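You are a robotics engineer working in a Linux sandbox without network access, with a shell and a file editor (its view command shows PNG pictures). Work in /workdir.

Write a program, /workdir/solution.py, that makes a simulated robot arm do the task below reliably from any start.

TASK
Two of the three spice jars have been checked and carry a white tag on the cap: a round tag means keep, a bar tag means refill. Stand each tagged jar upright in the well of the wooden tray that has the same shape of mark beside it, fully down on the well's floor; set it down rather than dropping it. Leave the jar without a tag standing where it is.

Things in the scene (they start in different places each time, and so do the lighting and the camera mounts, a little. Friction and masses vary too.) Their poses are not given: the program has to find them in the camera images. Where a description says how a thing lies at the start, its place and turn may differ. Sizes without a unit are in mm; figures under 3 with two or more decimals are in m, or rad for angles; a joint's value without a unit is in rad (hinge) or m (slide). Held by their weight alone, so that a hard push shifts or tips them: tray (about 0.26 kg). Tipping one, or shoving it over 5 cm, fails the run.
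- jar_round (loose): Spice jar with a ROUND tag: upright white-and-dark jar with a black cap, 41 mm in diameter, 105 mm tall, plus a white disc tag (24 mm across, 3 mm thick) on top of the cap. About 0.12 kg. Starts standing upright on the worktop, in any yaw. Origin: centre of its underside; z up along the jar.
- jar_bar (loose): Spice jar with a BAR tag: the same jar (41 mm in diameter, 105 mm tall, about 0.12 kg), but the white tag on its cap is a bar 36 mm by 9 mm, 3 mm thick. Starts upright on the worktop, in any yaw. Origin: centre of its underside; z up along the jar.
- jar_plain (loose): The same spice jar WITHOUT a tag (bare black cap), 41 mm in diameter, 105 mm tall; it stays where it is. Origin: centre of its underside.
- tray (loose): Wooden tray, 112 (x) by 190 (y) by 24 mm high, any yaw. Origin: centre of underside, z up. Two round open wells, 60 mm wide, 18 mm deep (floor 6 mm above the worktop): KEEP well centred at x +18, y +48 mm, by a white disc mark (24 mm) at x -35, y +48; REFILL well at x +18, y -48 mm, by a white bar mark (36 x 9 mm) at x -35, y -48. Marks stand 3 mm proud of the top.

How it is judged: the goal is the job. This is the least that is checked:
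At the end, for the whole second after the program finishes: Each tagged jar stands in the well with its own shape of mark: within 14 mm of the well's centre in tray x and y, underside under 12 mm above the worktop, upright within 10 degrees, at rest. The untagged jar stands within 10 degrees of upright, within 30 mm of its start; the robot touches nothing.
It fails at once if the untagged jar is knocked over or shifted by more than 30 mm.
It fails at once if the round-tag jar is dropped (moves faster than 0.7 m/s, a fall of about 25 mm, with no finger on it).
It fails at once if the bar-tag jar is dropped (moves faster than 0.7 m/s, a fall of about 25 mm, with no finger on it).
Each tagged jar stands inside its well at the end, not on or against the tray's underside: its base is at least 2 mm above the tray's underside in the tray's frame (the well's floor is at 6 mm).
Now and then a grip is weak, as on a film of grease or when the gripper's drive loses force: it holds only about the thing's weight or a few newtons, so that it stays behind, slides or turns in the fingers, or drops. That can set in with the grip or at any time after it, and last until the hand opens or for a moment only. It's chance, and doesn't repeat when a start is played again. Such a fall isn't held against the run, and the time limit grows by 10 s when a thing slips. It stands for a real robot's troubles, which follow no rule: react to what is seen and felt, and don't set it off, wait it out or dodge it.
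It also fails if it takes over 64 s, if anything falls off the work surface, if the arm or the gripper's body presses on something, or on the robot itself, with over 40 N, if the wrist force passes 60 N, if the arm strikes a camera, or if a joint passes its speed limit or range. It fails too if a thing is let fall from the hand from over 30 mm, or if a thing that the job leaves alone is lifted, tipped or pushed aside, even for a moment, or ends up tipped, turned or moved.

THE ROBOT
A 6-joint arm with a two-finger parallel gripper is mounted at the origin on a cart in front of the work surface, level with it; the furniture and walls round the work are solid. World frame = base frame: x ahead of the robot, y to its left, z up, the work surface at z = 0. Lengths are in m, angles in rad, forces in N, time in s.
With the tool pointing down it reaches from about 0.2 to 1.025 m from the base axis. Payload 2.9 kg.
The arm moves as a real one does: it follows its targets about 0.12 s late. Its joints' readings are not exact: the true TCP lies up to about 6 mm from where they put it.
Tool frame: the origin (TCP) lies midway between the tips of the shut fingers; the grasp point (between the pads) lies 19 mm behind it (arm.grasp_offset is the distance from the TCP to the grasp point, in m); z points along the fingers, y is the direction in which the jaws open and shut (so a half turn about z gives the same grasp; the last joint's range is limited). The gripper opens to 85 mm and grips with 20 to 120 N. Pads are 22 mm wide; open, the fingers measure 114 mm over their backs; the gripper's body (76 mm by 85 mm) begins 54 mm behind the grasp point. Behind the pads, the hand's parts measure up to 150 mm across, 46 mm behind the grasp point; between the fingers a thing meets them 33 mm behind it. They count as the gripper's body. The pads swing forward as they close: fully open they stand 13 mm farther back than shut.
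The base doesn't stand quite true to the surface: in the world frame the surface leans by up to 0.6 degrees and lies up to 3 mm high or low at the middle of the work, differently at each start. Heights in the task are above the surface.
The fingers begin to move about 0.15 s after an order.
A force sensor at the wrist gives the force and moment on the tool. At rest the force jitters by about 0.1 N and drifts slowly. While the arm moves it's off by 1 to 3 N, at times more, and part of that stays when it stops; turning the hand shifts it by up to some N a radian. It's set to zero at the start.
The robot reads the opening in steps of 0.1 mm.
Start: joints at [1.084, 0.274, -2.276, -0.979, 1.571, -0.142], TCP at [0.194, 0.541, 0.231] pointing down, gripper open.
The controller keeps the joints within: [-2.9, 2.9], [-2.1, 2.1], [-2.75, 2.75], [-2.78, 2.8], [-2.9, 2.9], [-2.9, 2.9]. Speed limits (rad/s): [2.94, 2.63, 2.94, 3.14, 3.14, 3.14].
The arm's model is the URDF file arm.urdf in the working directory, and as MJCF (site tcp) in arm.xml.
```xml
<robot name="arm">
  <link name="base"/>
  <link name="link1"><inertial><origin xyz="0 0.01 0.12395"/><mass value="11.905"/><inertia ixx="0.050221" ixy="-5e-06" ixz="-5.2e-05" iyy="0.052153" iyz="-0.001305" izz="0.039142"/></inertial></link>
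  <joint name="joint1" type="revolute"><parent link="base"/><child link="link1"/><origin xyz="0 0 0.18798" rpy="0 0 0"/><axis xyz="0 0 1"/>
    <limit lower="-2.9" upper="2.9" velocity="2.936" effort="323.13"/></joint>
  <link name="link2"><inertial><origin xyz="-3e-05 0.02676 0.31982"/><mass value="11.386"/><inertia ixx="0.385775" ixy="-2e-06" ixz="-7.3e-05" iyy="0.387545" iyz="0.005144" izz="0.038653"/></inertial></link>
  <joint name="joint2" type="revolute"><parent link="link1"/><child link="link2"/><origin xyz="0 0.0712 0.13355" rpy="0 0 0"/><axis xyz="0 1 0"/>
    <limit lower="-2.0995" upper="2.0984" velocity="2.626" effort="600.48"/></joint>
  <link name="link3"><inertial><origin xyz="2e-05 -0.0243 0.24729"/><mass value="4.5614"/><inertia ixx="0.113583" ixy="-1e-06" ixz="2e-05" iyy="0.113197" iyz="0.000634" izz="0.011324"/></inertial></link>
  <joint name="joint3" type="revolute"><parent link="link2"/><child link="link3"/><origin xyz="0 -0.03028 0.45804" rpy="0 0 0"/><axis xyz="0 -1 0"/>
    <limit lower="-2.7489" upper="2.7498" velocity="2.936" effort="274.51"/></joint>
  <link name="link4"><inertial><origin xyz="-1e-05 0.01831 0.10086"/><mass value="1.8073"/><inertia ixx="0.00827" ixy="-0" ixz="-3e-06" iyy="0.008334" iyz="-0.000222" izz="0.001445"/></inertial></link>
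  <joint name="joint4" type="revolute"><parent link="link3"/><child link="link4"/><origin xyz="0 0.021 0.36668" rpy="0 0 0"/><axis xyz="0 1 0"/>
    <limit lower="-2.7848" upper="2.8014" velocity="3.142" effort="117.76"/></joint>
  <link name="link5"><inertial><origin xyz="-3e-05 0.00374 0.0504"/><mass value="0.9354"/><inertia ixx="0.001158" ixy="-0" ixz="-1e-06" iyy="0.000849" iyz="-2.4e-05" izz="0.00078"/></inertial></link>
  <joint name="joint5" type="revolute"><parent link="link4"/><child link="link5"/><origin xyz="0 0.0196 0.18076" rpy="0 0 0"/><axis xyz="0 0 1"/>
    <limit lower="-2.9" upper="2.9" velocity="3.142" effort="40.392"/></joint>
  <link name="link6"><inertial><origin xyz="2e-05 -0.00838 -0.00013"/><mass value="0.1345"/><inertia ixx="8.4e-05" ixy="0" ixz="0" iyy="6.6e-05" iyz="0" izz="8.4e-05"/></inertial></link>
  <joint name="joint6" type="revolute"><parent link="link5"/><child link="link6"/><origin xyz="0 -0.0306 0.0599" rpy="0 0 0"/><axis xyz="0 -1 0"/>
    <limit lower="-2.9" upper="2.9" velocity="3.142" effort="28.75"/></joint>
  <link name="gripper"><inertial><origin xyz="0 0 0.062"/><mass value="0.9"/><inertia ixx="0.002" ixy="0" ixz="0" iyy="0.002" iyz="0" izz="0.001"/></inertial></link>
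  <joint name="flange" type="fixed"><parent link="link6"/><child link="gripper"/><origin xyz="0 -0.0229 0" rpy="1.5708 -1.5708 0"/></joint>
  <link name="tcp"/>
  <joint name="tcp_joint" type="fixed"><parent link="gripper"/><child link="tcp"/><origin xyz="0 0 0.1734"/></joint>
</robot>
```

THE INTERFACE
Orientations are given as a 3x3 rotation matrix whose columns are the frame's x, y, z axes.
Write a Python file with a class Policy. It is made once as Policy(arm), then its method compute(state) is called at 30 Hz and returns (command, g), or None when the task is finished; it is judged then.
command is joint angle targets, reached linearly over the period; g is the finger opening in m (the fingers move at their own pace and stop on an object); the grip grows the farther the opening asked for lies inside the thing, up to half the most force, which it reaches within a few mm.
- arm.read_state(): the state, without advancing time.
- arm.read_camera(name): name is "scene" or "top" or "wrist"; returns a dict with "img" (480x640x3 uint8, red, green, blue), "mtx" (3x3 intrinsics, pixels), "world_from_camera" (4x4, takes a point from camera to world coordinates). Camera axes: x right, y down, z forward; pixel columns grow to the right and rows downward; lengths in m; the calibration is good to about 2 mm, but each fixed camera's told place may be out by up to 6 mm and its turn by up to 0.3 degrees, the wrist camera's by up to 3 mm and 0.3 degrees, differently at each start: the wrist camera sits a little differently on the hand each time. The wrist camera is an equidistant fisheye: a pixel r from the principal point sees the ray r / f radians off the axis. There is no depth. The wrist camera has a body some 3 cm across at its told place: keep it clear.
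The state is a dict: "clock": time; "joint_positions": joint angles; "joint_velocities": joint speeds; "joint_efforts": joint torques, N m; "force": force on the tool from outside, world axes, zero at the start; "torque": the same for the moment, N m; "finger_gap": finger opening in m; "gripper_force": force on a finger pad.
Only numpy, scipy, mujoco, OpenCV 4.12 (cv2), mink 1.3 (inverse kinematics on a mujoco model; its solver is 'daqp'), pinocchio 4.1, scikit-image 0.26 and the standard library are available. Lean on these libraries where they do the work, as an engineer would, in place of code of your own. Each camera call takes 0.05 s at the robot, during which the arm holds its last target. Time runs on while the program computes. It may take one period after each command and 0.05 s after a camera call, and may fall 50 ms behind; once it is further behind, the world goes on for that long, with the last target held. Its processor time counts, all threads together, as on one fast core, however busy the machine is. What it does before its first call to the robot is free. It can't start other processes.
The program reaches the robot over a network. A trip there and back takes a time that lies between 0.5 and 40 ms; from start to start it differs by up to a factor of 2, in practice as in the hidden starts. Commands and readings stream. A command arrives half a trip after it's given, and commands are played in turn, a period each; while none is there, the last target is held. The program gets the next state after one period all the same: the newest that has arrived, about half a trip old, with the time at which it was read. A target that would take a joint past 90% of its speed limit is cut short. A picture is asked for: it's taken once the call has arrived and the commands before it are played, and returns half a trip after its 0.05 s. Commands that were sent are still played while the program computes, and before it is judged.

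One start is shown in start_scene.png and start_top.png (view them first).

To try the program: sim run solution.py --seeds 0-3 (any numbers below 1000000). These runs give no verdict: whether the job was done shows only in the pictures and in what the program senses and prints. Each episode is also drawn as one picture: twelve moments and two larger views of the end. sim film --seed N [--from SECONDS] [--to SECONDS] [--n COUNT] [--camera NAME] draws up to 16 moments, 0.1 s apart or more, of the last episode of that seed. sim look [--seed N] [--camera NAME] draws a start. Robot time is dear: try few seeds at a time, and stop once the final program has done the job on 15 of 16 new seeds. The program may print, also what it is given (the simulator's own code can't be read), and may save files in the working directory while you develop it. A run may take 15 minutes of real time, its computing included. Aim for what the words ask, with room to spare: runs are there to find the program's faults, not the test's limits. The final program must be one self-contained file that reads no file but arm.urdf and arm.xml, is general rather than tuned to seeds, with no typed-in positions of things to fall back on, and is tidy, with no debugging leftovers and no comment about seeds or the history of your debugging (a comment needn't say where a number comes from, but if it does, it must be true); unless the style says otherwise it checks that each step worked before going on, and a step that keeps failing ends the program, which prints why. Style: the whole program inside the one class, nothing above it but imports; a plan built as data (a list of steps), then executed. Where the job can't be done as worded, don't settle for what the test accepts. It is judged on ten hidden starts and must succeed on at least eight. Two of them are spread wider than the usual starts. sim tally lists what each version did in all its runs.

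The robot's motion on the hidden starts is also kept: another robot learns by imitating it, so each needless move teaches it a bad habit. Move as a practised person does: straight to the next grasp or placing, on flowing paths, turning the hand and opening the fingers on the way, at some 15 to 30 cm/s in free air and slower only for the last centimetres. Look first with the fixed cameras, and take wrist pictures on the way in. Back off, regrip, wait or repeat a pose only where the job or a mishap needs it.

View /workdir/start_scene.png

View /workdir/start_top.png

```bash
cd /workdir; ls -la; cat arm.xml; sim --help; nproc
```

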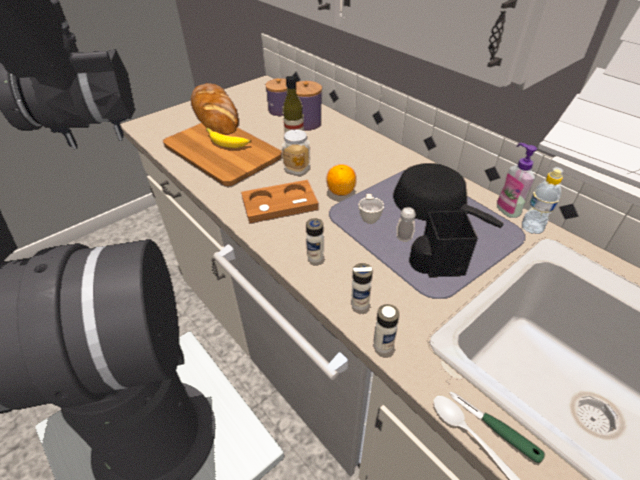

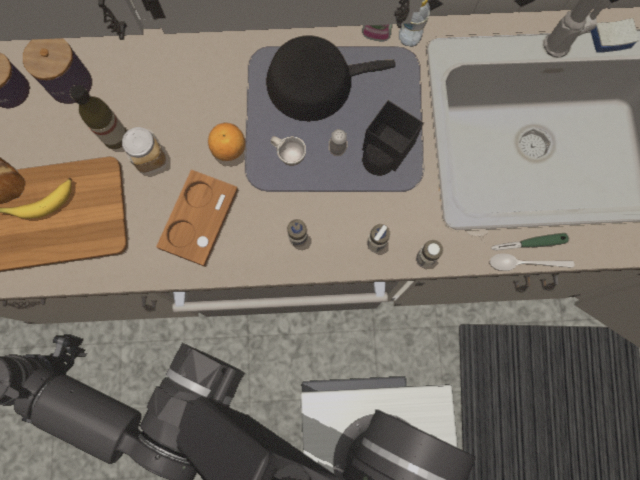

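```text
total 996
drwxr-xr-x  3 agent agent   4096 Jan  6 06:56 .
drwxr-xr-x 23 root  root    4096 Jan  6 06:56 ..
-rw-r--r--  1 agent agent   3059 Jan  1  1970 arm.urdf
-rw-r--r--  1 agent agent   2091 Jan  1  1970 arm.xml
drwxr-xr-x  2 agent agent   4096 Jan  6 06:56 pics
-rw-r--r--  1 agent agent 542683 Jan  1  1970 start_scene.png
-rw-r--r--  1 agent agent 453498 Jan  1  1970 start_top.png
<mujoco model="arm">
  <compiler angle="radian" eulerseq="XYZ"/>
  <worldbody>
    <body name="link1" pos="0 0 0.18798" euler="0 0 0">
      <joint name="joint1" axis="0 0 1" range="-2.9 2.9" armature="12.3"/>
      <inertial pos="0 0.01 0.12395" mass="11.905" fullinertia="0.050221 0.052153 0.039142 -5e-06 -5.2e-05 -0.001305"/>
      <body name="link2" pos="0 0.0712 0.13355" euler="0 0 0">
        <joint name="joint2" axis="0 1 0" range="-2.0995 2.0984" armature="34"/>
        <inertial pos="-3e-05 0.02676 0.31982" mass="11.386" fullinertia="0.385775 0.387545 0.038653 -2e-06 -7.3e-05 0.005144"/>
        <body name="link3" pos="0 -0.03028 0.45804" euler="0 0 0">
          <joint name="joint3" axis="0 -1 0" range="-2.7489 2.7498" armature="11.1"/>
          <inertial pos="2e-05 -0.0243 0.24729" mass="4.5614" fullinertia="0.113583 0.113197 0.011324 -1e-06 2e-05 0.000634"/>
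          <body name="link4" pos="0 0.021 0.36668" euler="0 0 0">
            <joint name="joint4" axis="0 1 0" range="-2.7848 2.8014" armature="1.05"/>
            <inertial pos="-1e-05 0.01831 0.10086" mass="1.8073" fullinertia="0.00827 0.008334 0.001445 -0 -3e-06 -0.000222"/>
            <body name="link5" pos="0 0.0196 0.18076" euler="0 0 0">
              <joint name="joint5" axis="0 0 1" range="-2.9 2.9" armature="0.332"/>
              <inertial pos="-3e-05 0.00374 0.0504" mass="0.9354" fullinertia="0.001158 0.000849 0.00078 -0 -1e-06 -2.4e-05"/>
              <body name="link6" pos="0 -0.0306 0.0599" euler="0 0 0">
                <joint name="joint6" axis="0 -1 0" range="-2.9 2.9" armature="0.194"/>
                <inertial pos="2e-05 -0.00838 -0.00013" mass="0.1345" fullinertia="8.4e-05 6.6e-05 8.4e-05 0 0 0"/>
                <body name="gripper" pos="0 -0.0229 0" euler="1.5708 -1.5708 0">
                  <inertial pos="0 0 0.062" mass="0.9" diaginertia="0.002 0.002 0.001"/>
                  <site name="tcp" pos="0 0 0.1734"/>
                </body>
              </body>
            </body>
          </body>
        </body>
      </body>
    </body>
  </worldbody>
</mujoco>usage: sim [-h] {run,look,film,tally} ...

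positional arguments:
  {run,look,film,tally}

options:
  -h, --help            show this help message and exit
4
```

```bash
cd /workdir; sim run --help; sim look --help; sim film --help; sim tally --help; for s in 1 2 3 4 5 6; do sim look --seed $s --camera top; done; ls pics; python -c "import sys;print(sys.version)"; pip list 2>/dev/null
```

```text
usage: sim run [-h] [--seeds SEEDS] [--film] program

positional arguments:
  program

options:
  -h, --help     show this help message and exit
  --seeds SEEDS
  --film
usage: sim look [-h] [--seed SEED] [--camera CAMERA]

options:
  -h, --help       show this help message and exit
  --seed SEED
  --camera CAMERA
usage: sim film [-h] [--seed SEED] [--from START] [--to STOP] [--n N]
                [--camera CAMERA]

options:
  -h, --help       show this help message and exit
  --seed SEED
  --from START
  --to STOP
  --n N
  --camera CAMERA
usage: sim tally [-h] [program]

positional arguments:
  program

options:
  -h, --help  show this help message and exit
picture: /workdir/pics/look_1.png
picture: /workdir/pics/look_2.png
picture: /workdir/pics/look_3.png
picture: /workdir/pics/look_4.png
picture: /workdir/pics/look_5.png
picture: /workdir/pics/look_6.png
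look_1.png
look_2.png
look_3.png
look_4.png
look_5.png
look_6.png
3.13.15 (main, Aug  5 2026, 12:25:43) [GCC 15.3.0]
```

```bash
cd /workdir; python -c "
import cv2,numpy as np
im=[cv2.imread(f'pics/look_{i}.png') for i in range(1,7)]
print(im[0].shape)
cv2.imwrite('pics/m.png',np.vstack([np.hstack(im[:3]),np.hstack(im[3:])]))"
```

View /workdir/pics/m.png

```text
(480, 640, 3)
```

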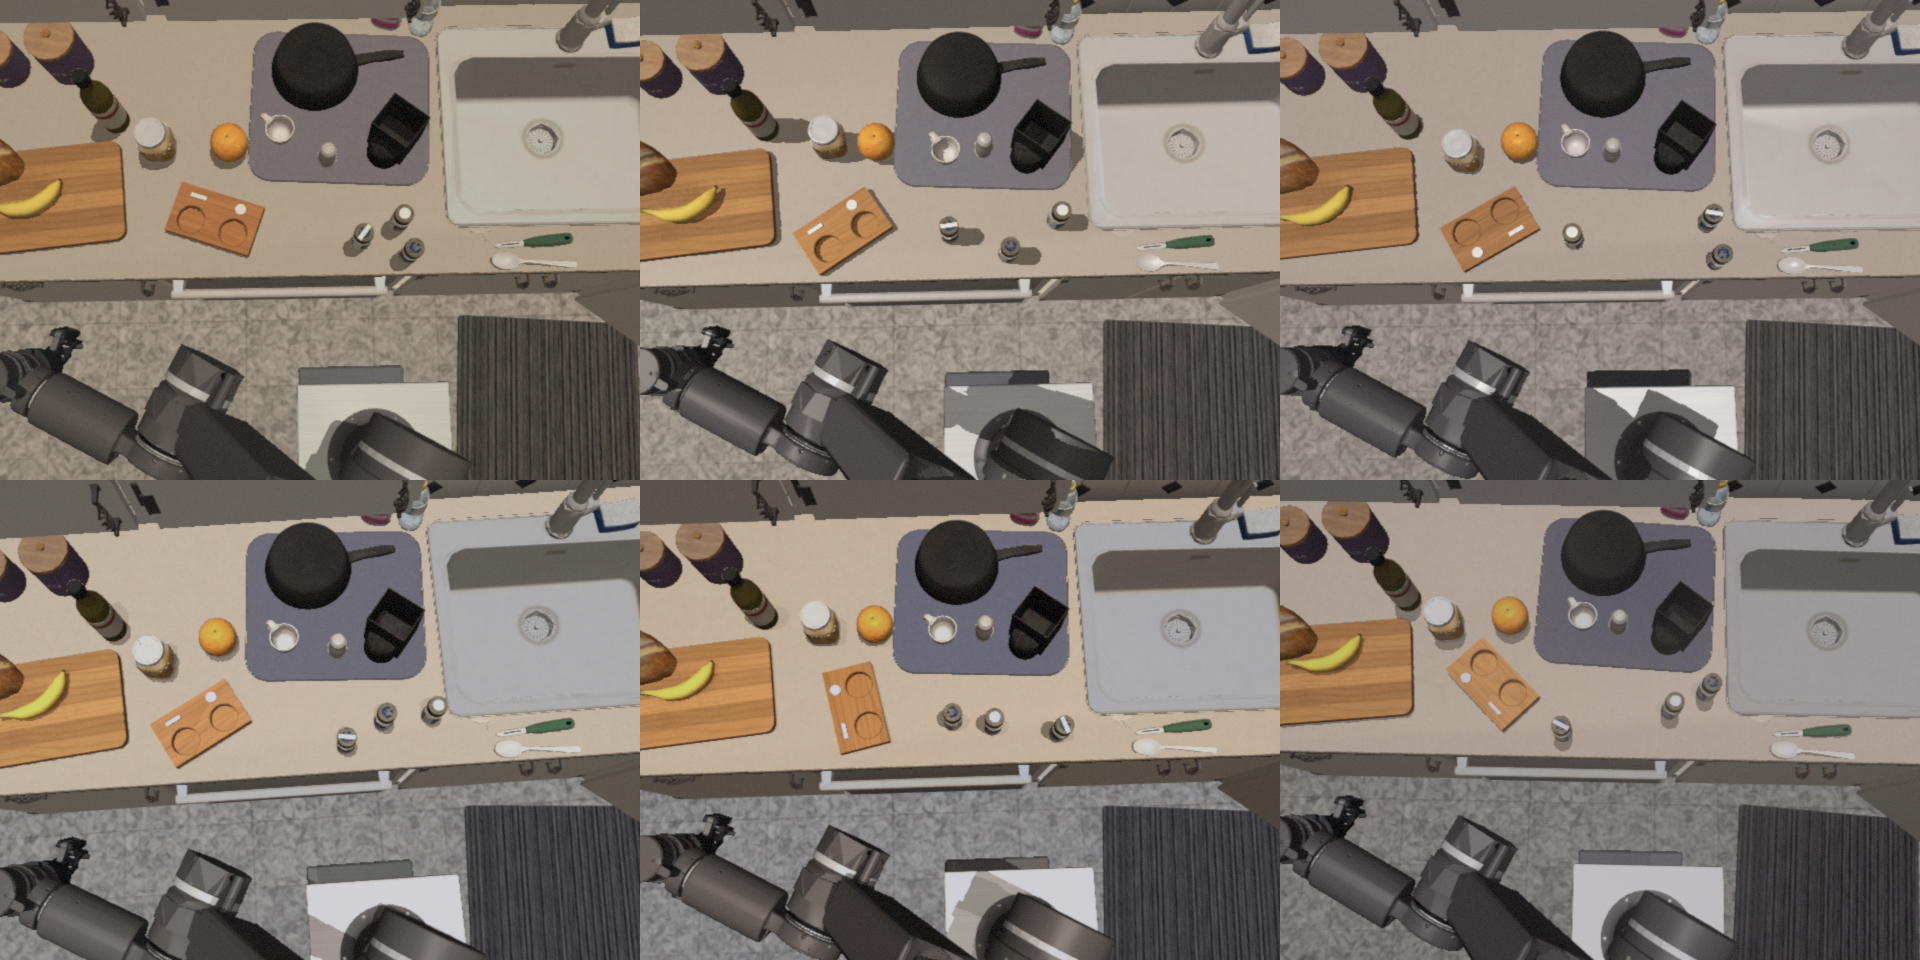

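```bash
cd /workdir; mkdir -p data; cat > grab.py <<'E'
import numpy as np, pickle, os, time
class Policy:
    def __init__(s, arm):
        s.arm=arm
        print([a for a in dir(arm) if not a.startswith('_')], arm.grasp_offset)
    def compute(s, st):
        d={n:s.arm.read_camera(n) for n in ('top','scene','wrist')}
        d['state']=st
        k=len(os.listdir('data'))
        pickle.dump(d,open(f'data/s{k:03d}.pkl','wb'))
        np.set_printoptions(precision=4,suppress=True)
        if k<2:
            print(st)
            for n in ('top','scene','wrist'): print(n,d[n].keys(),d[n]['mtx'],d[n]['world_from_camera'])
        print('saved',k)
        return None
E
time sim run grab.py --seeds 0-1; ls data
```

```text
seed 0: ran (1.45 s)
  peaks (forces smoothed over 0.04 s; joint_speed as a share of its limit): {'wrist_N': 0.02, 'joint_speed': 0.0}
  printed:
    ['Unreachable', 'grasp_offset', 'read_camera', 'read_state'] 0.0187
    {'clock': 0.0, 'joint_positions': array([ 1.0837,  0.2743, -2.2761, -0.9785,  1.5708, -0.1424]), 'joint_velocities': array([ 0.0003, -0.0002, -0.0008, -0.0003, -0.0008,  0.0001]), 'joint_efforts': array([ -0.0027, -50.1019,  20.1951,  -8.6282,  -0.011 ,   0.0207]), 'force': array([0., 0., 0.]), 'torque': array([-0.    , -0.0004,  0.0003]), 'gripper_force': 0.0, 'finger_gap': 0.085359}
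    top dict_keys(['img', 'mtx', 'world_from_camera']) [[614.5416   0.     319.1113]
     [  0.     614.5416 238.6957]
     [  0.       0.       1.    ]] [[-0.0044 -0.9783  0.2069  0.2103]
     [-1.      0.0052  0.0035  0.126 ]
     [-0.0045 -0.2069 -0.9784  1.3289]
     [ 0.      0.      0.      1.    ]]
    scene dict_keys(['img', 'mtx', 'world_from_camera']) [[426.8196   0.     323.1182]
     [  0.     426.8196 247.4905]
     [  0.       0.       1.    ]] [[ 0.7356 -0.4963  0.4611  0.0089]
     [-0.6768 -0.51    0.5309 -0.413 ]
     [-0.0283 -0.7026 -0.711   0.7267]
     [ 0.      0.      0.      1.    ]]
    wrist dict_keys(['img', 'mtx', 'world_from_camera']) [[371.6483   0.     322.1788]
     [  0.     371.6483 239.7376]
     [  0.       0.       1.    ]] [[ 0.9412 -0.3207 -0.1065  0.2279]
     [-0.3379 -0.8936 -0.2955  0.6136]
     [-0.0004  0.3141 -0.9494  0.3731]
     [ 0.      0.      0.      1.    ]]
    saved 1
seed 1: ran (1.45 s)
  peaks (forces smoothed over 0.04 s; joint_speed as a share of its limit): {'wrist_N': 0.03, 'joint_speed': 0.0}
  printed:
    ['Unreachable', 'grasp_offset', 'read_camera', 'read_state'] 0.0187
    {'clock': 0.0, 'joint_positions': array([ 1.0837,  0.2743, -2.2762, -0.9785,  1.5708, -0.1423]), 'joint_velocities': array([-0.0002,  0.0001, -0.0005, -0.0002,  0.0004,  0.0003]), 'joint_efforts': array([ -0.3108, -39.6004,  20.4159,  -8.6315,   0.042 ,   0.0481]), 'force': array([0., 0., 0.]), 'torque': array([0.005 , 0.0033, 0.0019]), 'gripper_force': 0.0, 'finger_gap': 0.085359}
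    top dict_keys(['img', 'mtx', 'world_from_camera']) [[614.5416   0.     319.1113]
     [  0.     614.5416 238.6957]
     [  0.       0.       1.    ]] [[-0.019  -0.9844  0.175   0.2208]
     [-0.9998  0.018  -0.0072  0.1234]
     [ 0.004  -0.1751 -0.9845  1.3237]
     [ 0.      0.      0.      1.    ]]
    scene dict_keys(['img', 'mtx', 'world_from_camera']) [[426.8196   0.     323.1182]
     [  0.     426.8196 247.4905]
     [  0.       0.       1.    ]] [[ 0.7394 -0.4834  0.4686  0.031 ]
     [-0.6732 -0.5219  0.5239 -0.3902]
     [-0.0087 -0.7028 -0.7113  0.7334]
     [ 0.      0.      0.      1.    ]]
    wrist dict_keys(['img', 'mtx', 'world_from_camera']) [[371.6483   0.     322.1788]
     [  0.     371.6483 239.7376]
     [  0.       0.       1.    ]] [[ 0.9412 -0.3207 -0.1065  0.2279]
     [-0.3379 -0.8936 -0.2955  0.6136]
     [-0.0004  0.3141 -0.9494  0.3731]
     [ 0.      0.      0.      1.    ]]
    saved 0
2 run
s000.pkl
s001.pkl

real	0m3.756s
user	0m0.041s
sys	0m0.000s
```

```bash
cd /workdir; sed -i "s/k=len(os.listdir('data'))/k=time.time_ns()/; s/if k<2/if False/; /print(\[a/d" grab.py; sim run grab.py --seeds 2-13 | grep -E 'seed|saved' | paste - - ; python -c "
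import cv2,numpy as np,pickle
d=pickle.load(open('data/s001.pkl','rb'))
t=d['top']['img'][120:300,130:480]; s=d['scene']['img'][160:370,220:430]
cv2.imwrite('pics/a.png',cv2.resize(t,None,fx=4,fy=4,interpolation=cv2.INTER_CUBIC)[...,::-1])
cv2.imwrite('pics/b.png',np.hstack([cv2.resize(s,(960,960),interpolation=cv2.INTER_CUBIC),cv2.resize(d['wrist']['img'],(1280,960))])[...,::-1])"
```

View /workdir/pics/a.png

View /workdir/pics/b.png

```text
seed 2: ran (1.45 s)	    saved 1799218677108389257
seed 3: ran (1.45 s)	    saved 1799218676532448822
seed 4: ran (1.46 s)	    saved 1799218676945241673
seed 5: ran (1.46 s)	    saved 1799218676479848345
seed 6: ran (1.46 s)	    saved 1799218680249838089
seed 7: ran (1.46 s)	    saved 1799218681970917868
seed 8: ran (1.45 s)	    saved 1799218684111267677
seed 9: ran (1.46 s)	    saved 1799218683423640441
seed 10: ran (1.45 s)	    saved 1799218684499890407
seed 11: ran (1.45 s)	    saved 1799218687386151490
seed 12: ran (1.45 s)	    saved 1799218687869914719
seed 13: ran (1.45 s)	    saved 1799218688709098530
```

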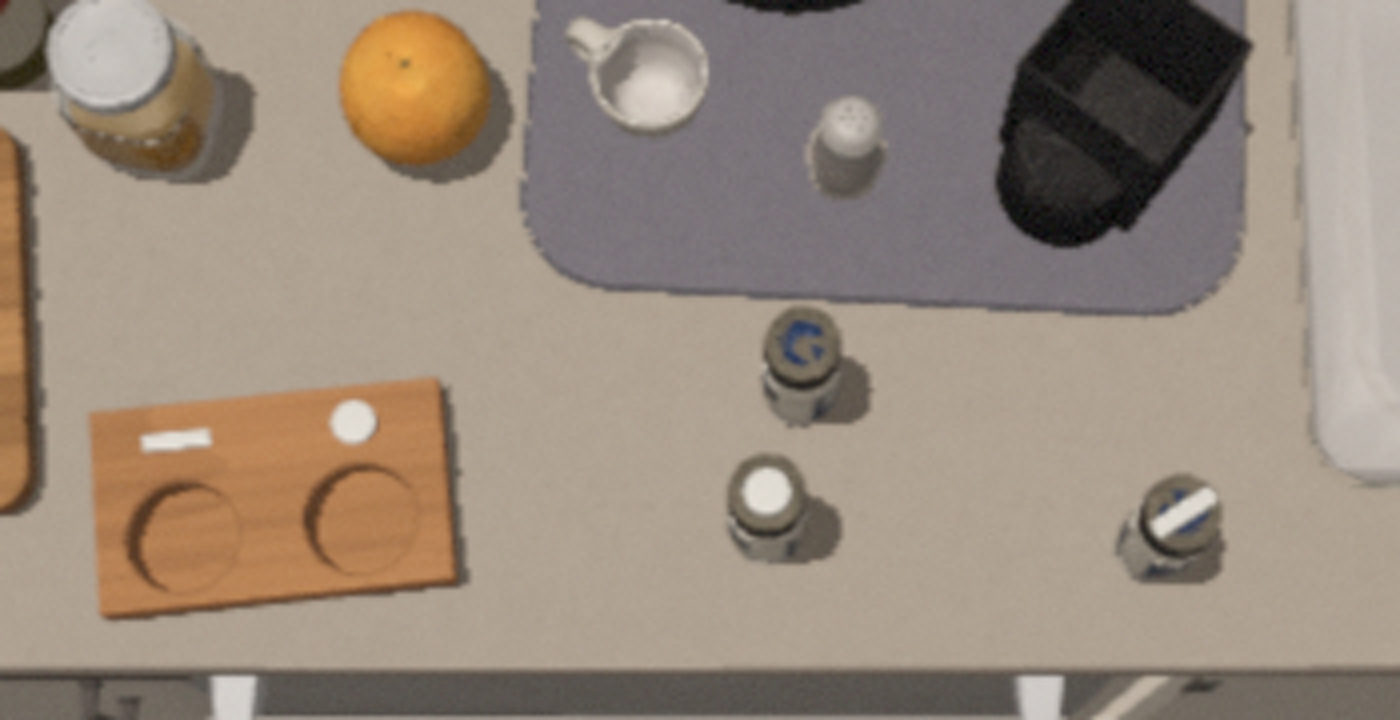

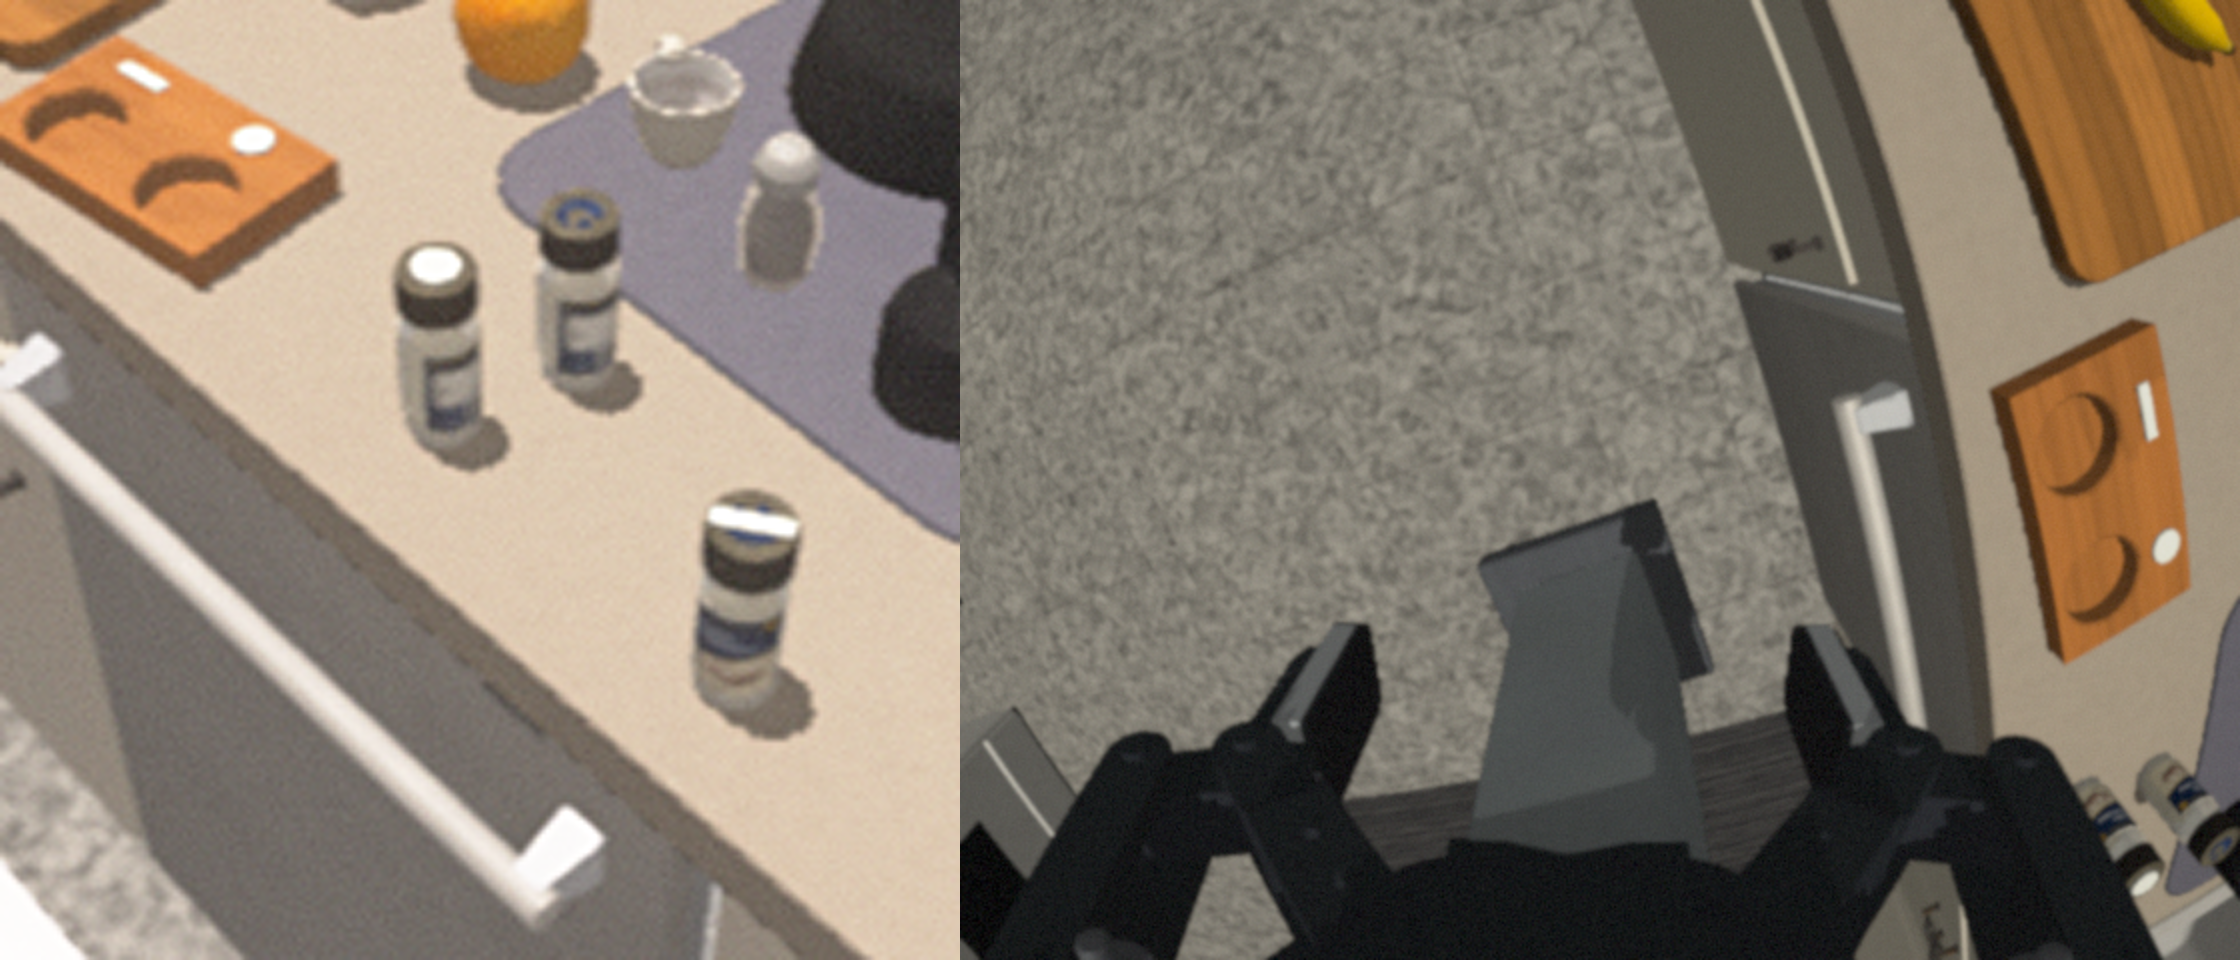

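```bash
cd /workdir; cat > util.py <<'E'
import cv2,numpy as np,pickle,glob
def load(): return [pickle.load(open(f,'rb')) for f in sorted(glob.glob('data/s*.pkl'))]
def proj(c,P):
    T=c['world_from_camera'];p=(P-T[:3,3])@T[:3,:3];K=c['mtx']
    return p[...,:2]/p[...,2:]*[K[0,0],K[1,1]]+K[:2,2]
def rect(c,z,x=(.75,.35),y=(.6,-.25),r=.0014):
    X,Y=np.meshgrid(np.arange(x[0],x[1],-r),np.arange(y[0],y[1],-r),indexing='ij')
    uv=proj(c,np.stack([X,Y,X*0+z],-1)).astype('f4')
    return cv2.remap(c['img'],uv,None,cv2.INTER_CUBIC)
E
python -c "
from util import *
D=load()
rows=[np.hstack([rect(d['top'],.108),rect(d['scene'],.108)]) for d in D]
cv2.imwrite('pics/a.png',np.hstack([np.vstack(rows[:7]),np.vstack(rows[7:14])])[...,::-1])
import mujoco
m=mujoco.MjModel.from_xml_path('arm.xml');dd=mujoco.MjData(m);dd.qpos[:]=D[0]['state']['joint_positions'];mujoco.mj_forward(m,dd)
T=np.eye(4);T[:3,:3]=dd.site_xmat[0].reshape(3,3);T[:3,3]=dd.site_xpos[0]
np.set_printoptions(precision=4,suppress=True);print(T)
for d in D[:4]:print(np.linalg.inv(T)@d['wrist']['world_from_camera'])
"
```

View /workdir/pics/a.png

```text
[[ 0.338   0.9411 -0.0006  0.1942]
 [ 0.9411 -0.338  -0.0011  0.5408]
 [-0.0012 -0.0002 -1.      0.2308]
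 [ 0.      0.      0.      1.    ]]
[[ 0.0001 -0.9498 -0.313   0.0797]
 [ 1.      0.0002 -0.0002  0.0071]
 [ 0.0002 -0.313   0.9498 -0.1424]
 [ 0.      0.      0.      1.    ]]
[[ 0.0001 -0.9498 -0.313   0.0797]
 [ 1.      0.0002 -0.0002  0.0071]
 [ 0.0002 -0.313   0.9498 -0.1424]
 [ 0.      0.      0.      1.    ]]
[[ 0.0001 -0.9498 -0.313   0.0797]
 [ 1.      0.0002 -0.0002  0.0071]
 [ 0.0002 -0.313   0.9498 -0.1424]
 [ 0.      0.      0.      1.    ]]
[[ 0.0001 -0.9498 -0.313   0.0797]
 [ 1.      0.0001 -0.0002  0.0071]
 [ 0.0002 -0.313   0.9498 -0.1424]
 [ 0.      0.      0.      1.    ]]
```

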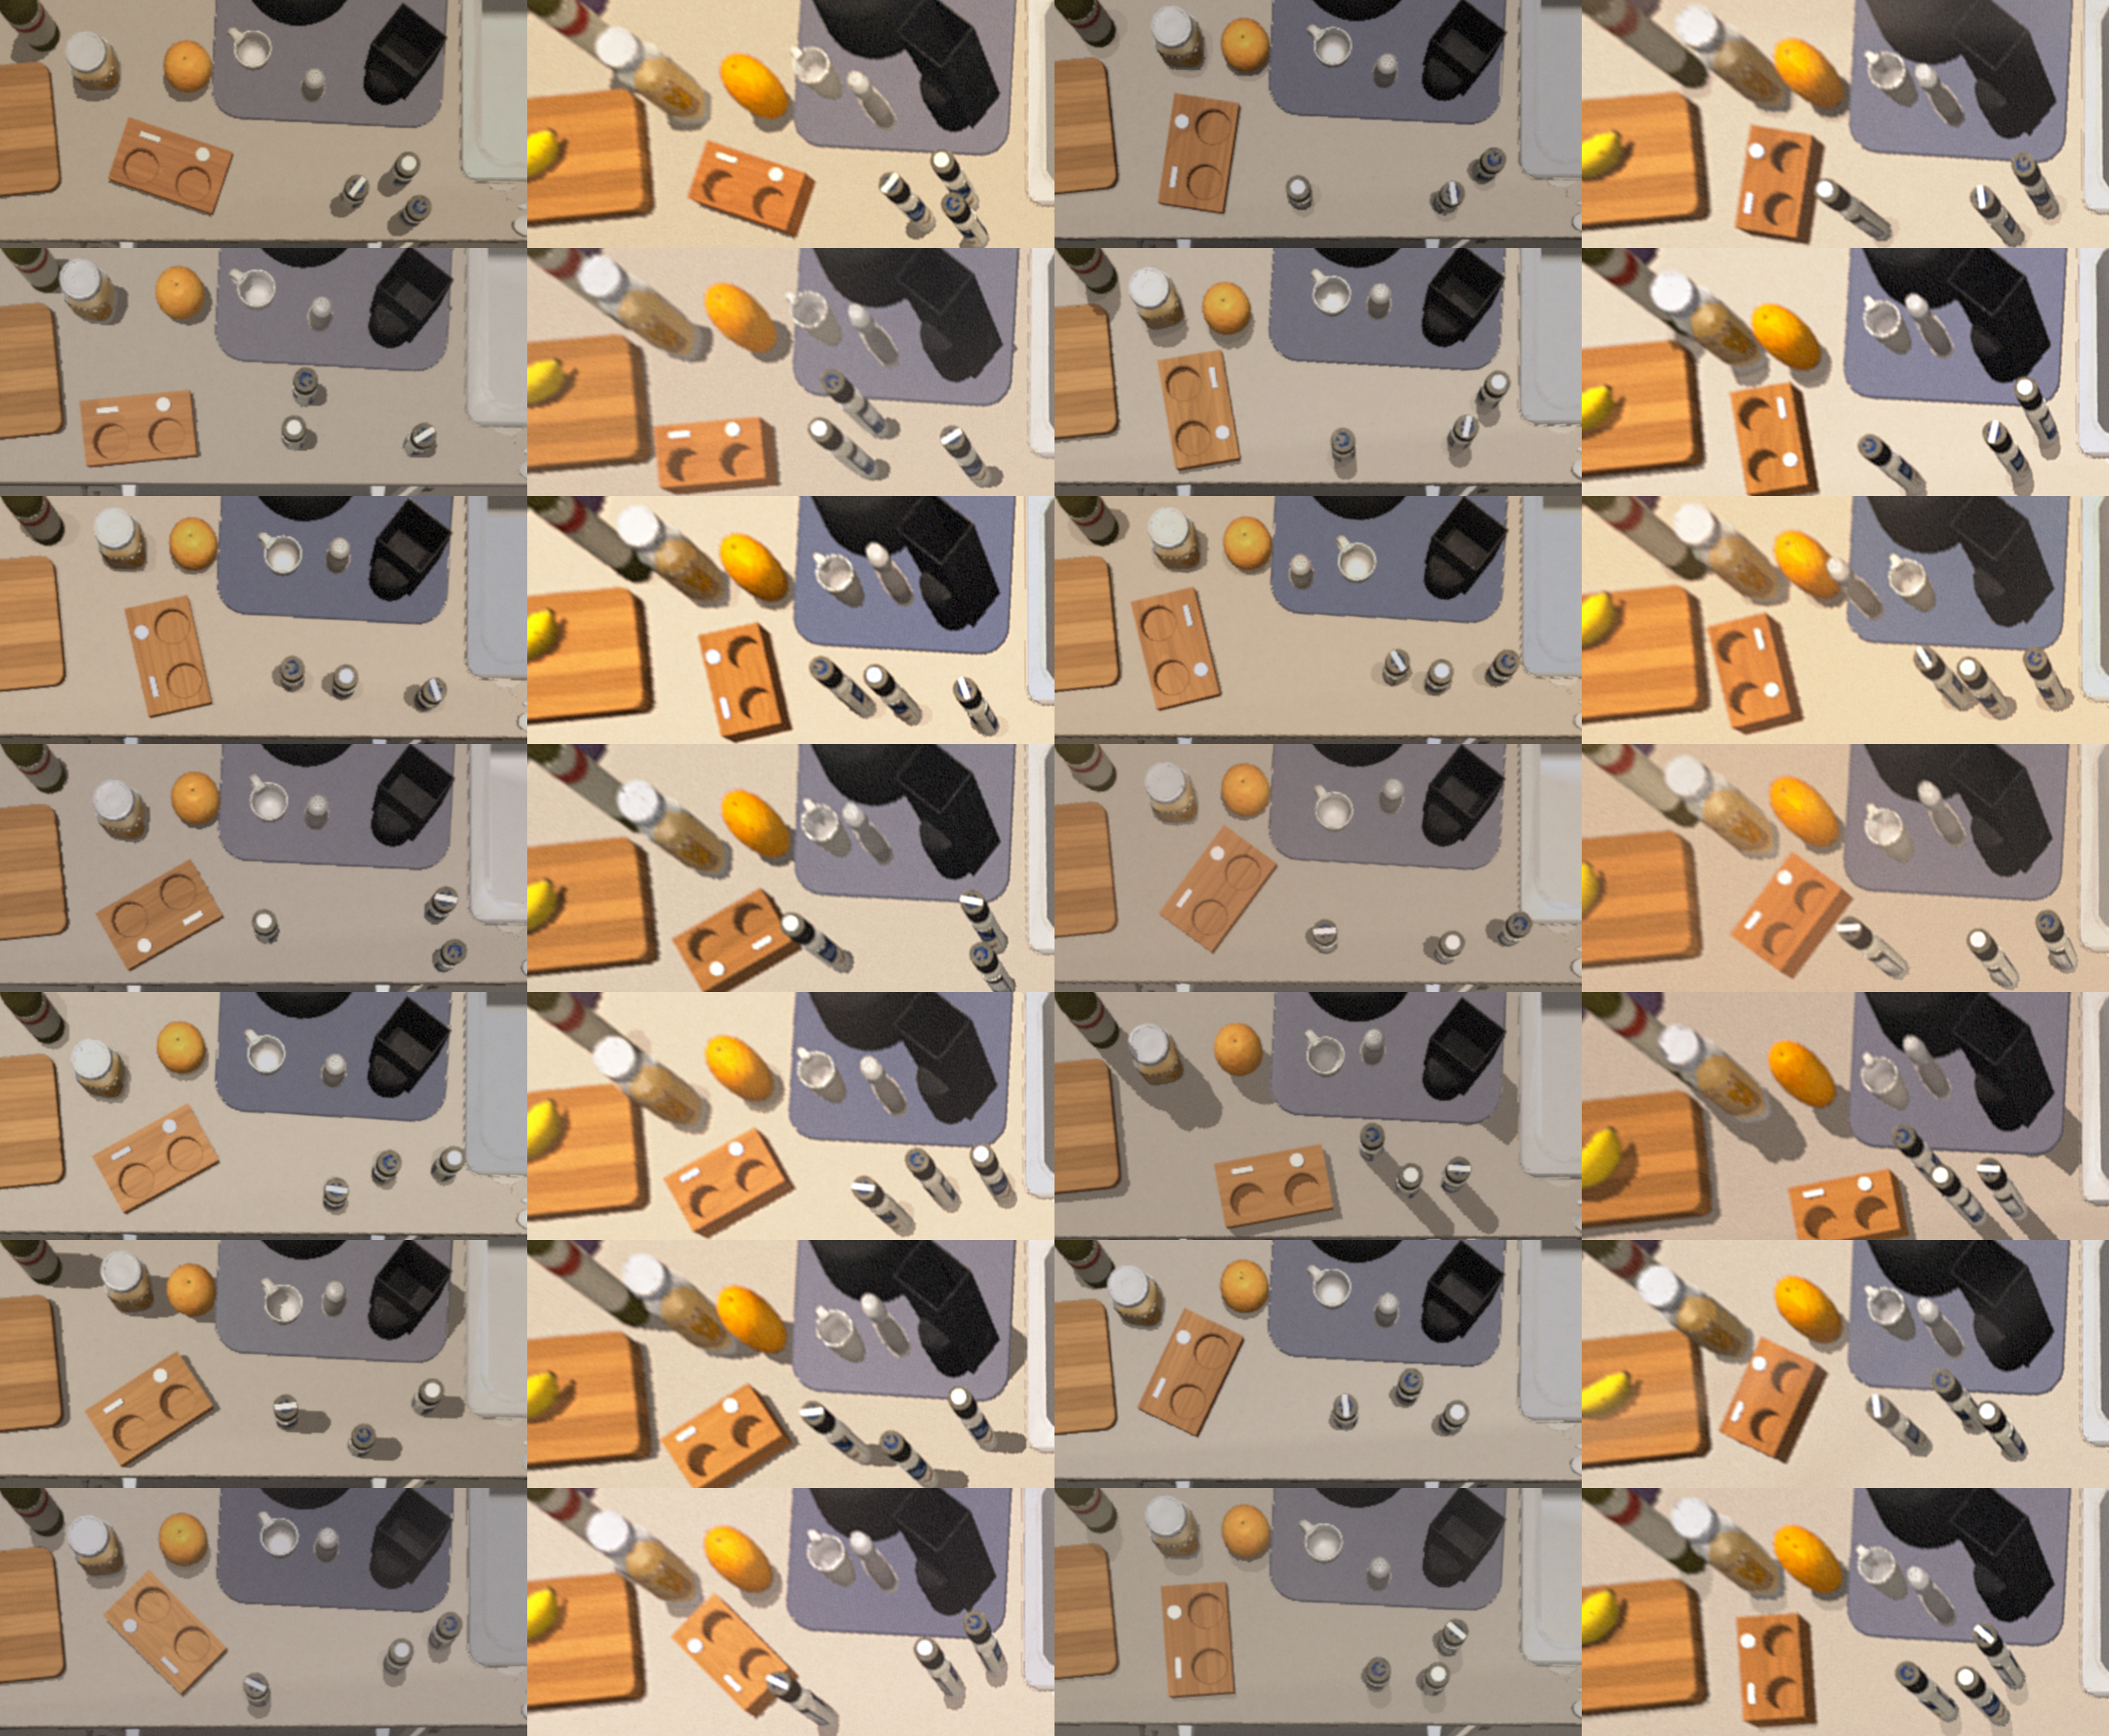

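```bash
cd /workdir; cat > p_see.py <<'E'
    # ------------------------------------------------------------------ cameras

    @staticmethod
    def _pixels(view, points):
        """Pixel coordinates of world points in a picture."""
        pose, mtx = view["world_from_camera"].astype("f4"), view["mtx"].astype("f4")
        local = (np.asarray(points, "f4") - pose[:3, 3]) @ pose[:3, :3]
        if view["name"] == "wrist":
            off_axis = np.maximum(np.hypot(local[..., 0], local[..., 1]), 1e-9)
            scale = np.arctan2(off_axis, local[..., 2]) / off_axis
        else:
            scale = 1 / np.maximum(local[..., 2], 1e-6)
        return local[..., :2] * scale[..., None] * mtx.diagonal()[:2] + mtx[:2, 2]

    def _sample(self, view, points, image=None):
        """Colours seen at a 2-D array of world points."""
        image = view["img"] if image is None else image
        return cv2.remap(image, self._pixels(view, points), None, cv2.INTER_LINEAR).astype("f4")

    @staticmethod
    def _grid(low, high, cell):
        """Level grid of points, indexed [x, y], at the height of the low corner."""
        x, y = np.meshgrid(np.arange(low[0], high[0], cell), np.arange(low[1], high[1], cell), indexing="ij")
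        return np.stack([x, y, np.full_like(x, low[2])], -1).astype("f4")

    def _shape_scores(self, patch, cell, shape, angles=None):
        """Correlation of a plan view with a white disc or bar on a darker ground, one map per angle."""
        half = int(self.JAR_RADIUS / cell)
        x, y = np.mgrid[-half:half + 1, -half:half + 1] * cell
        window = (np.hypot(x, y) <= self.JAR_RADIUS).astype("f4")
        weights = window / window.sum()
        mean = cv2.filter2D(patch, -1, weights)
        spread = np.sqrt(np.maximum(cv2.filter2D(patch * patch, -1, weights) - mean ** 2, 0) + self.IMAGE_NOISE ** 2)
        if shape == "round":
            depths = [self.DISC_RADIUS - np.hypot(x, y)]
        else:
            depths = [np.minimum(self.BAR_SIZE[0] / 2 - abs(x * np.cos(a) + y * np.sin(a)),
                                 self.BAR_SIZE[1] / 2 - abs(y * np.cos(a) - x * np.sin(a)))
                      for a in (self.BAR_ANGLES if angles is None else angles)]
        maps = []
        for depth in depths:
            figure = np.clip(0.5 + depth / (2 * cell), 0, 1)
            figure -= (figure * weights).sum()
            kernel = figure * weights / np.sqrt((figure ** 2 * weights).sum())
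            maps.append(cv2.filter2D(patch, -1, kernel.astype("f4")) / spread)
        return np.array(maps)

    @staticmethod
    def _peak(score, grid):
        index = np.unravel_index(score.argmax(), score.shape)
        return grid[index].astype(float), float(score[index])

    def _plan_grid(self, height):
        return self._grid((*self.SEARCH_LOW, height), self.SEARCH_HIGH, self.CELL)

    def _cap_sides(self, scene, grid):
        """How much each cell looks, in the slanting view, like a black cap above a white neck."""
        grey = cv2.blur(cv2.cvtColor(scene["img"], cv2.COLOR_RGB2GRAY), (2, 2))
        facing = (scene["world_from_camera"][:3, 3].astype("f4") - grid) * np.float32([1, 1, 0])
        facing /= np.linalg.norm(facing, axis=-1, keepdims=True)
        across = facing[..., [1, 0, 2]] * np.float32([-1, 1, 0])

        def band(below_top):
            return [self._sample(scene, grid + 0.018 * facing + side * across - np.float32([0, 0, below_top]), grey)
                    for side in (-0.009, 0.009)]

        cap, neck, top = np.max(band(0.014), 0), np.min(band(0.035), 0), self._sample(scene, grid, grey)
        score = np.minimum((neck - cap) / (neck + cap + 20), 2 * (top - cap) / (top + cap + 20))
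        return ndimage.maximum_filter(score, int(2 * self.CAMERA_DISAGREEMENT / self.CELL) + 1)

    def _find_jars(self, top, scene):
        """Places of the three jars' tops, each with the strength of its evidence."""
        grid = self._plan_grid(self.TAG_TOP)
        colour = self._sample(top, grid)
        capped = np.clip(self._cap_sides(scene, grid) / 0.25, 0, 1)
        white = colour.min(-1)
        scores = {shape: self._shape_scores(white, self.CELL, shape).max(0) for shape in self.SHAPES}

        def centre_surround(image, inner, outer):
            return cv2.GaussianBlur(image, (0, 0), inner / self.CELL) - cv2.GaussianBlur(image, (0, 0), outer / self.CELL)

        red, blue = np.log(colour[..., 0] + 10), np.log(colour[..., 2] + 10)
        scores["plain"] = 4 * np.minimum(-centre_surround(red, 0.009, 0.025), 2 * centre_surround(blue - red, 0.007, 0.016))
        found = {}
        for name, score in scores.items():
            found[name] = self._peak(score * capped, grid)
            capped[np.linalg.norm(grid - found[name][0], axis=-1) < 2 * self.JAR_RADIUS] = 0
        return found

    def _find_marks(self, top):
        """Places of the tray's two marks, and the strength of the evidence."""
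        grid = self._plan_grid(self.MARK_TOP)
        colour = self._sample(top, grid)
        wood = cv2.blur(self._is_wood(colour).astype("f4"), (int(0.04 / self.CELL),) * 2) > 0.4
        discs = self._shape_scores(colour[..., 2], self.CELL, "round")[0] * wood
        bars = self._shape_scores(colour[..., 2], self.CELL, "bar") * wood
        angles = np.radians(np.arange(0, 360, 0.5))
        layers = np.round(angles / self.BAR_ANGLES[1]) % len(self.BAR_ANGLES)
        ring = self.MARK_SPACING * np.stack([np.cos(angles), np.sin(angles), 0 * angles], -1)
        best = {}, -1.0
        for cell in peak_local_max(discs, min_distance=5, num_peaks=6):
            along = ndimage.map_coordinates(bars, [layers, *(cell + ring[:, :2] / self.CELL).T], order=1)
            score = min(discs[tuple(cell)], along.max())
            if score > best[1]:
                disc = grid[tuple(cell)].astype(float)
                best = {"round": disc, "bar": disc + ring[along.argmax()]}, float(score)
        return best

    @staticmethod
    def _is_wood(colour):
        return (colour[..., 0] > 1.5 * colour[..., 2] + 5) & (colour[..., 0] > 1.15 * colour[..., 1])
E
cat > t1.py <<'E'
from util import *
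import time
from scipy import ndimage
from skimage.feature import peak_local_max
cv2.setNumThreads(1)
exec('''class P:
    JAR_RADIUS=.0205;IMAGE_NOISE=6;DISC_RADIUS=.012;BAR_SIZE=(.036,.009);BAR_ANGLES=np.radians(np.arange(0,180,15));SHAPES=("round","bar")
    SEARCH_LOW=(.28,-.5);SEARCH_HIGH=(.85,.75);CELL=.002;CAMERA_DISAGREEMENT=.02;TAG_TOP=.108;MARK_TOP=.027;MARK_SPACING=.096
'''+open('p_see.py').read())
p=P();np.set_printoptions(precision=3,suppress=True);out=[]
for d in load():
    for n in ('top','scene'):d[n]['name']=n
    t=time.time();j=p._find_jars(d['top'],d['scene']);t1=time.time();m=p._find_marks(d['top'])
    print('%.2f %.2f'%(t1-t,time.time()-t1),[(k,v[0][:2],round(v[1],2)) for k,v in j.items()],m[0]['round'][:2],round(m[1],2))
    im=d['top']['img'].copy()
    for q,c in [(v[0],c) for v,c in zip(j.values(),[(255,0,0),(0,255,0),(0,0,255)])]+list(zip(m[0].values(),[(255,0,0),(0,255,0)])):
        cv2.circle(im,tuple(np.round(p._pixels(d['top'],q)).astype(int)),13,c,1)
    out.append(im[100:300,100:500])
out+=[out[0]*0]*2
cv2.imwrite('pics/a.png',np.vstack([np.hstack(out[i:i+4]) for i in range(0,16,4)])[...,::-1])
E
python t1.py
```

View /workdir/pics/a.png

```text
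0.20 0.13 [('round', array([ 0.488, -0.06 ]), 0.91), ('bar', array([0.45 , 0.024]), 0.87), ('plain', array([ 0.414, -0.074]), 1.25)] [0.52  0.284] 0.92
0.18 0.13 [('round', array([0.46 , 0.126]), 0.96), ('bar', array([ 0.45 , -0.086]), 0.92), ('plain', array([0.538, 0.11 ]), 1.05)] [0.518 0.352] 0.93
0.18 0.13 [('round', array([0.46 , 0.042]), 0.94), ('bar', array([ 0.438, -0.102]), 0.9), ('plain', array([0.47 , 0.126]), 1.31)] [0.554 0.39 ] 0.94
0.18 0.16 [('round', array([0.426, 0.368]), 0.97), ('bar', array([0.47, 0.29]), 0.97), ('plain', array([ 0.418, -0.136]), 1.3)] [0.44  0.384] 0.96
0.18 0.12 [('round', array([ 0.482, -0.132]), 0.91), ('bar', array([0.432, 0.058]), 0.88), ('plain', array([ 0.478, -0.024]), 1.31)] [0.554 0.34 ] 0.96
0.18 0.12 [('round', array([ 0.508, -0.098]), 0.95), ('bar', array([0.482, 0.418]), 0.95), ('plain', array([0.43 , 0.014]), 1.35)] [0.554 0.358] 0.94
0.18 0.13 [('round', array([ 0.488, -0.048]), 0.92), ('bar', array([0.434, 0.19 ]), 0.88), ('plain', array([ 0.528, -0.13 ]), 0.92)] [0.55 0.41] 0.96
0.18 0.12 [('round', array([0.448, 0.208]), 0.95), ('bar', array([ 0.44 , -0.042]), 0.86), ('plain', array([0.526, 0.748]), 1.98)] [0.578 0.414] 0.9
0.18 0.13 [('round', array([0.452, 0.33 ]), 0.97), ('bar', array([0.54 , 0.344]), 0.94), ('plain', array([0.436, 0.132]), 1.25)] [0.47  0.344] 0.93
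0.18 0.12 [('round', array([0.47 , 0.364]), 0.98), ('bar', array([0.558, 0.386]), 0.97), ('plain', array([ 0.484, -0.126]), 1.14)] [0.488 0.38 ] 0.95
0.18 0.13 [('round', array([ 0.43 , -0.042]), 0.96), ('bar', array([0.448, 0.164]), 0.93), ('plain', array([ 0.462, -0.156]), 1.12)] [0.598 0.352] 0.9
0.18 0.13 [('round', array([0.456, 0.026]), 0.95), ('bar', array([ 0.466, -0.052]), 0.91), ('plain', array([0.518, 0.084]), 1.21)] [0.5   0.216] 0.92
0.18 0.13 [('round', array([ 0.472, -0.05 ]), 0.94), ('bar', array([0.512, 0.432]), 0.93), ('plain', array([0.52 , 0.028]), 1.1)] [0.62 0.41] 0.94
0.18 0.13 [('round', array([ 0.45 , -0.018]), 0.96), ('bar', array([ 0.52 , -0.048]), 0.93), ('plain', array([0.458, 0.082]), 0.97)] [0.572 0.428] 0.94
```

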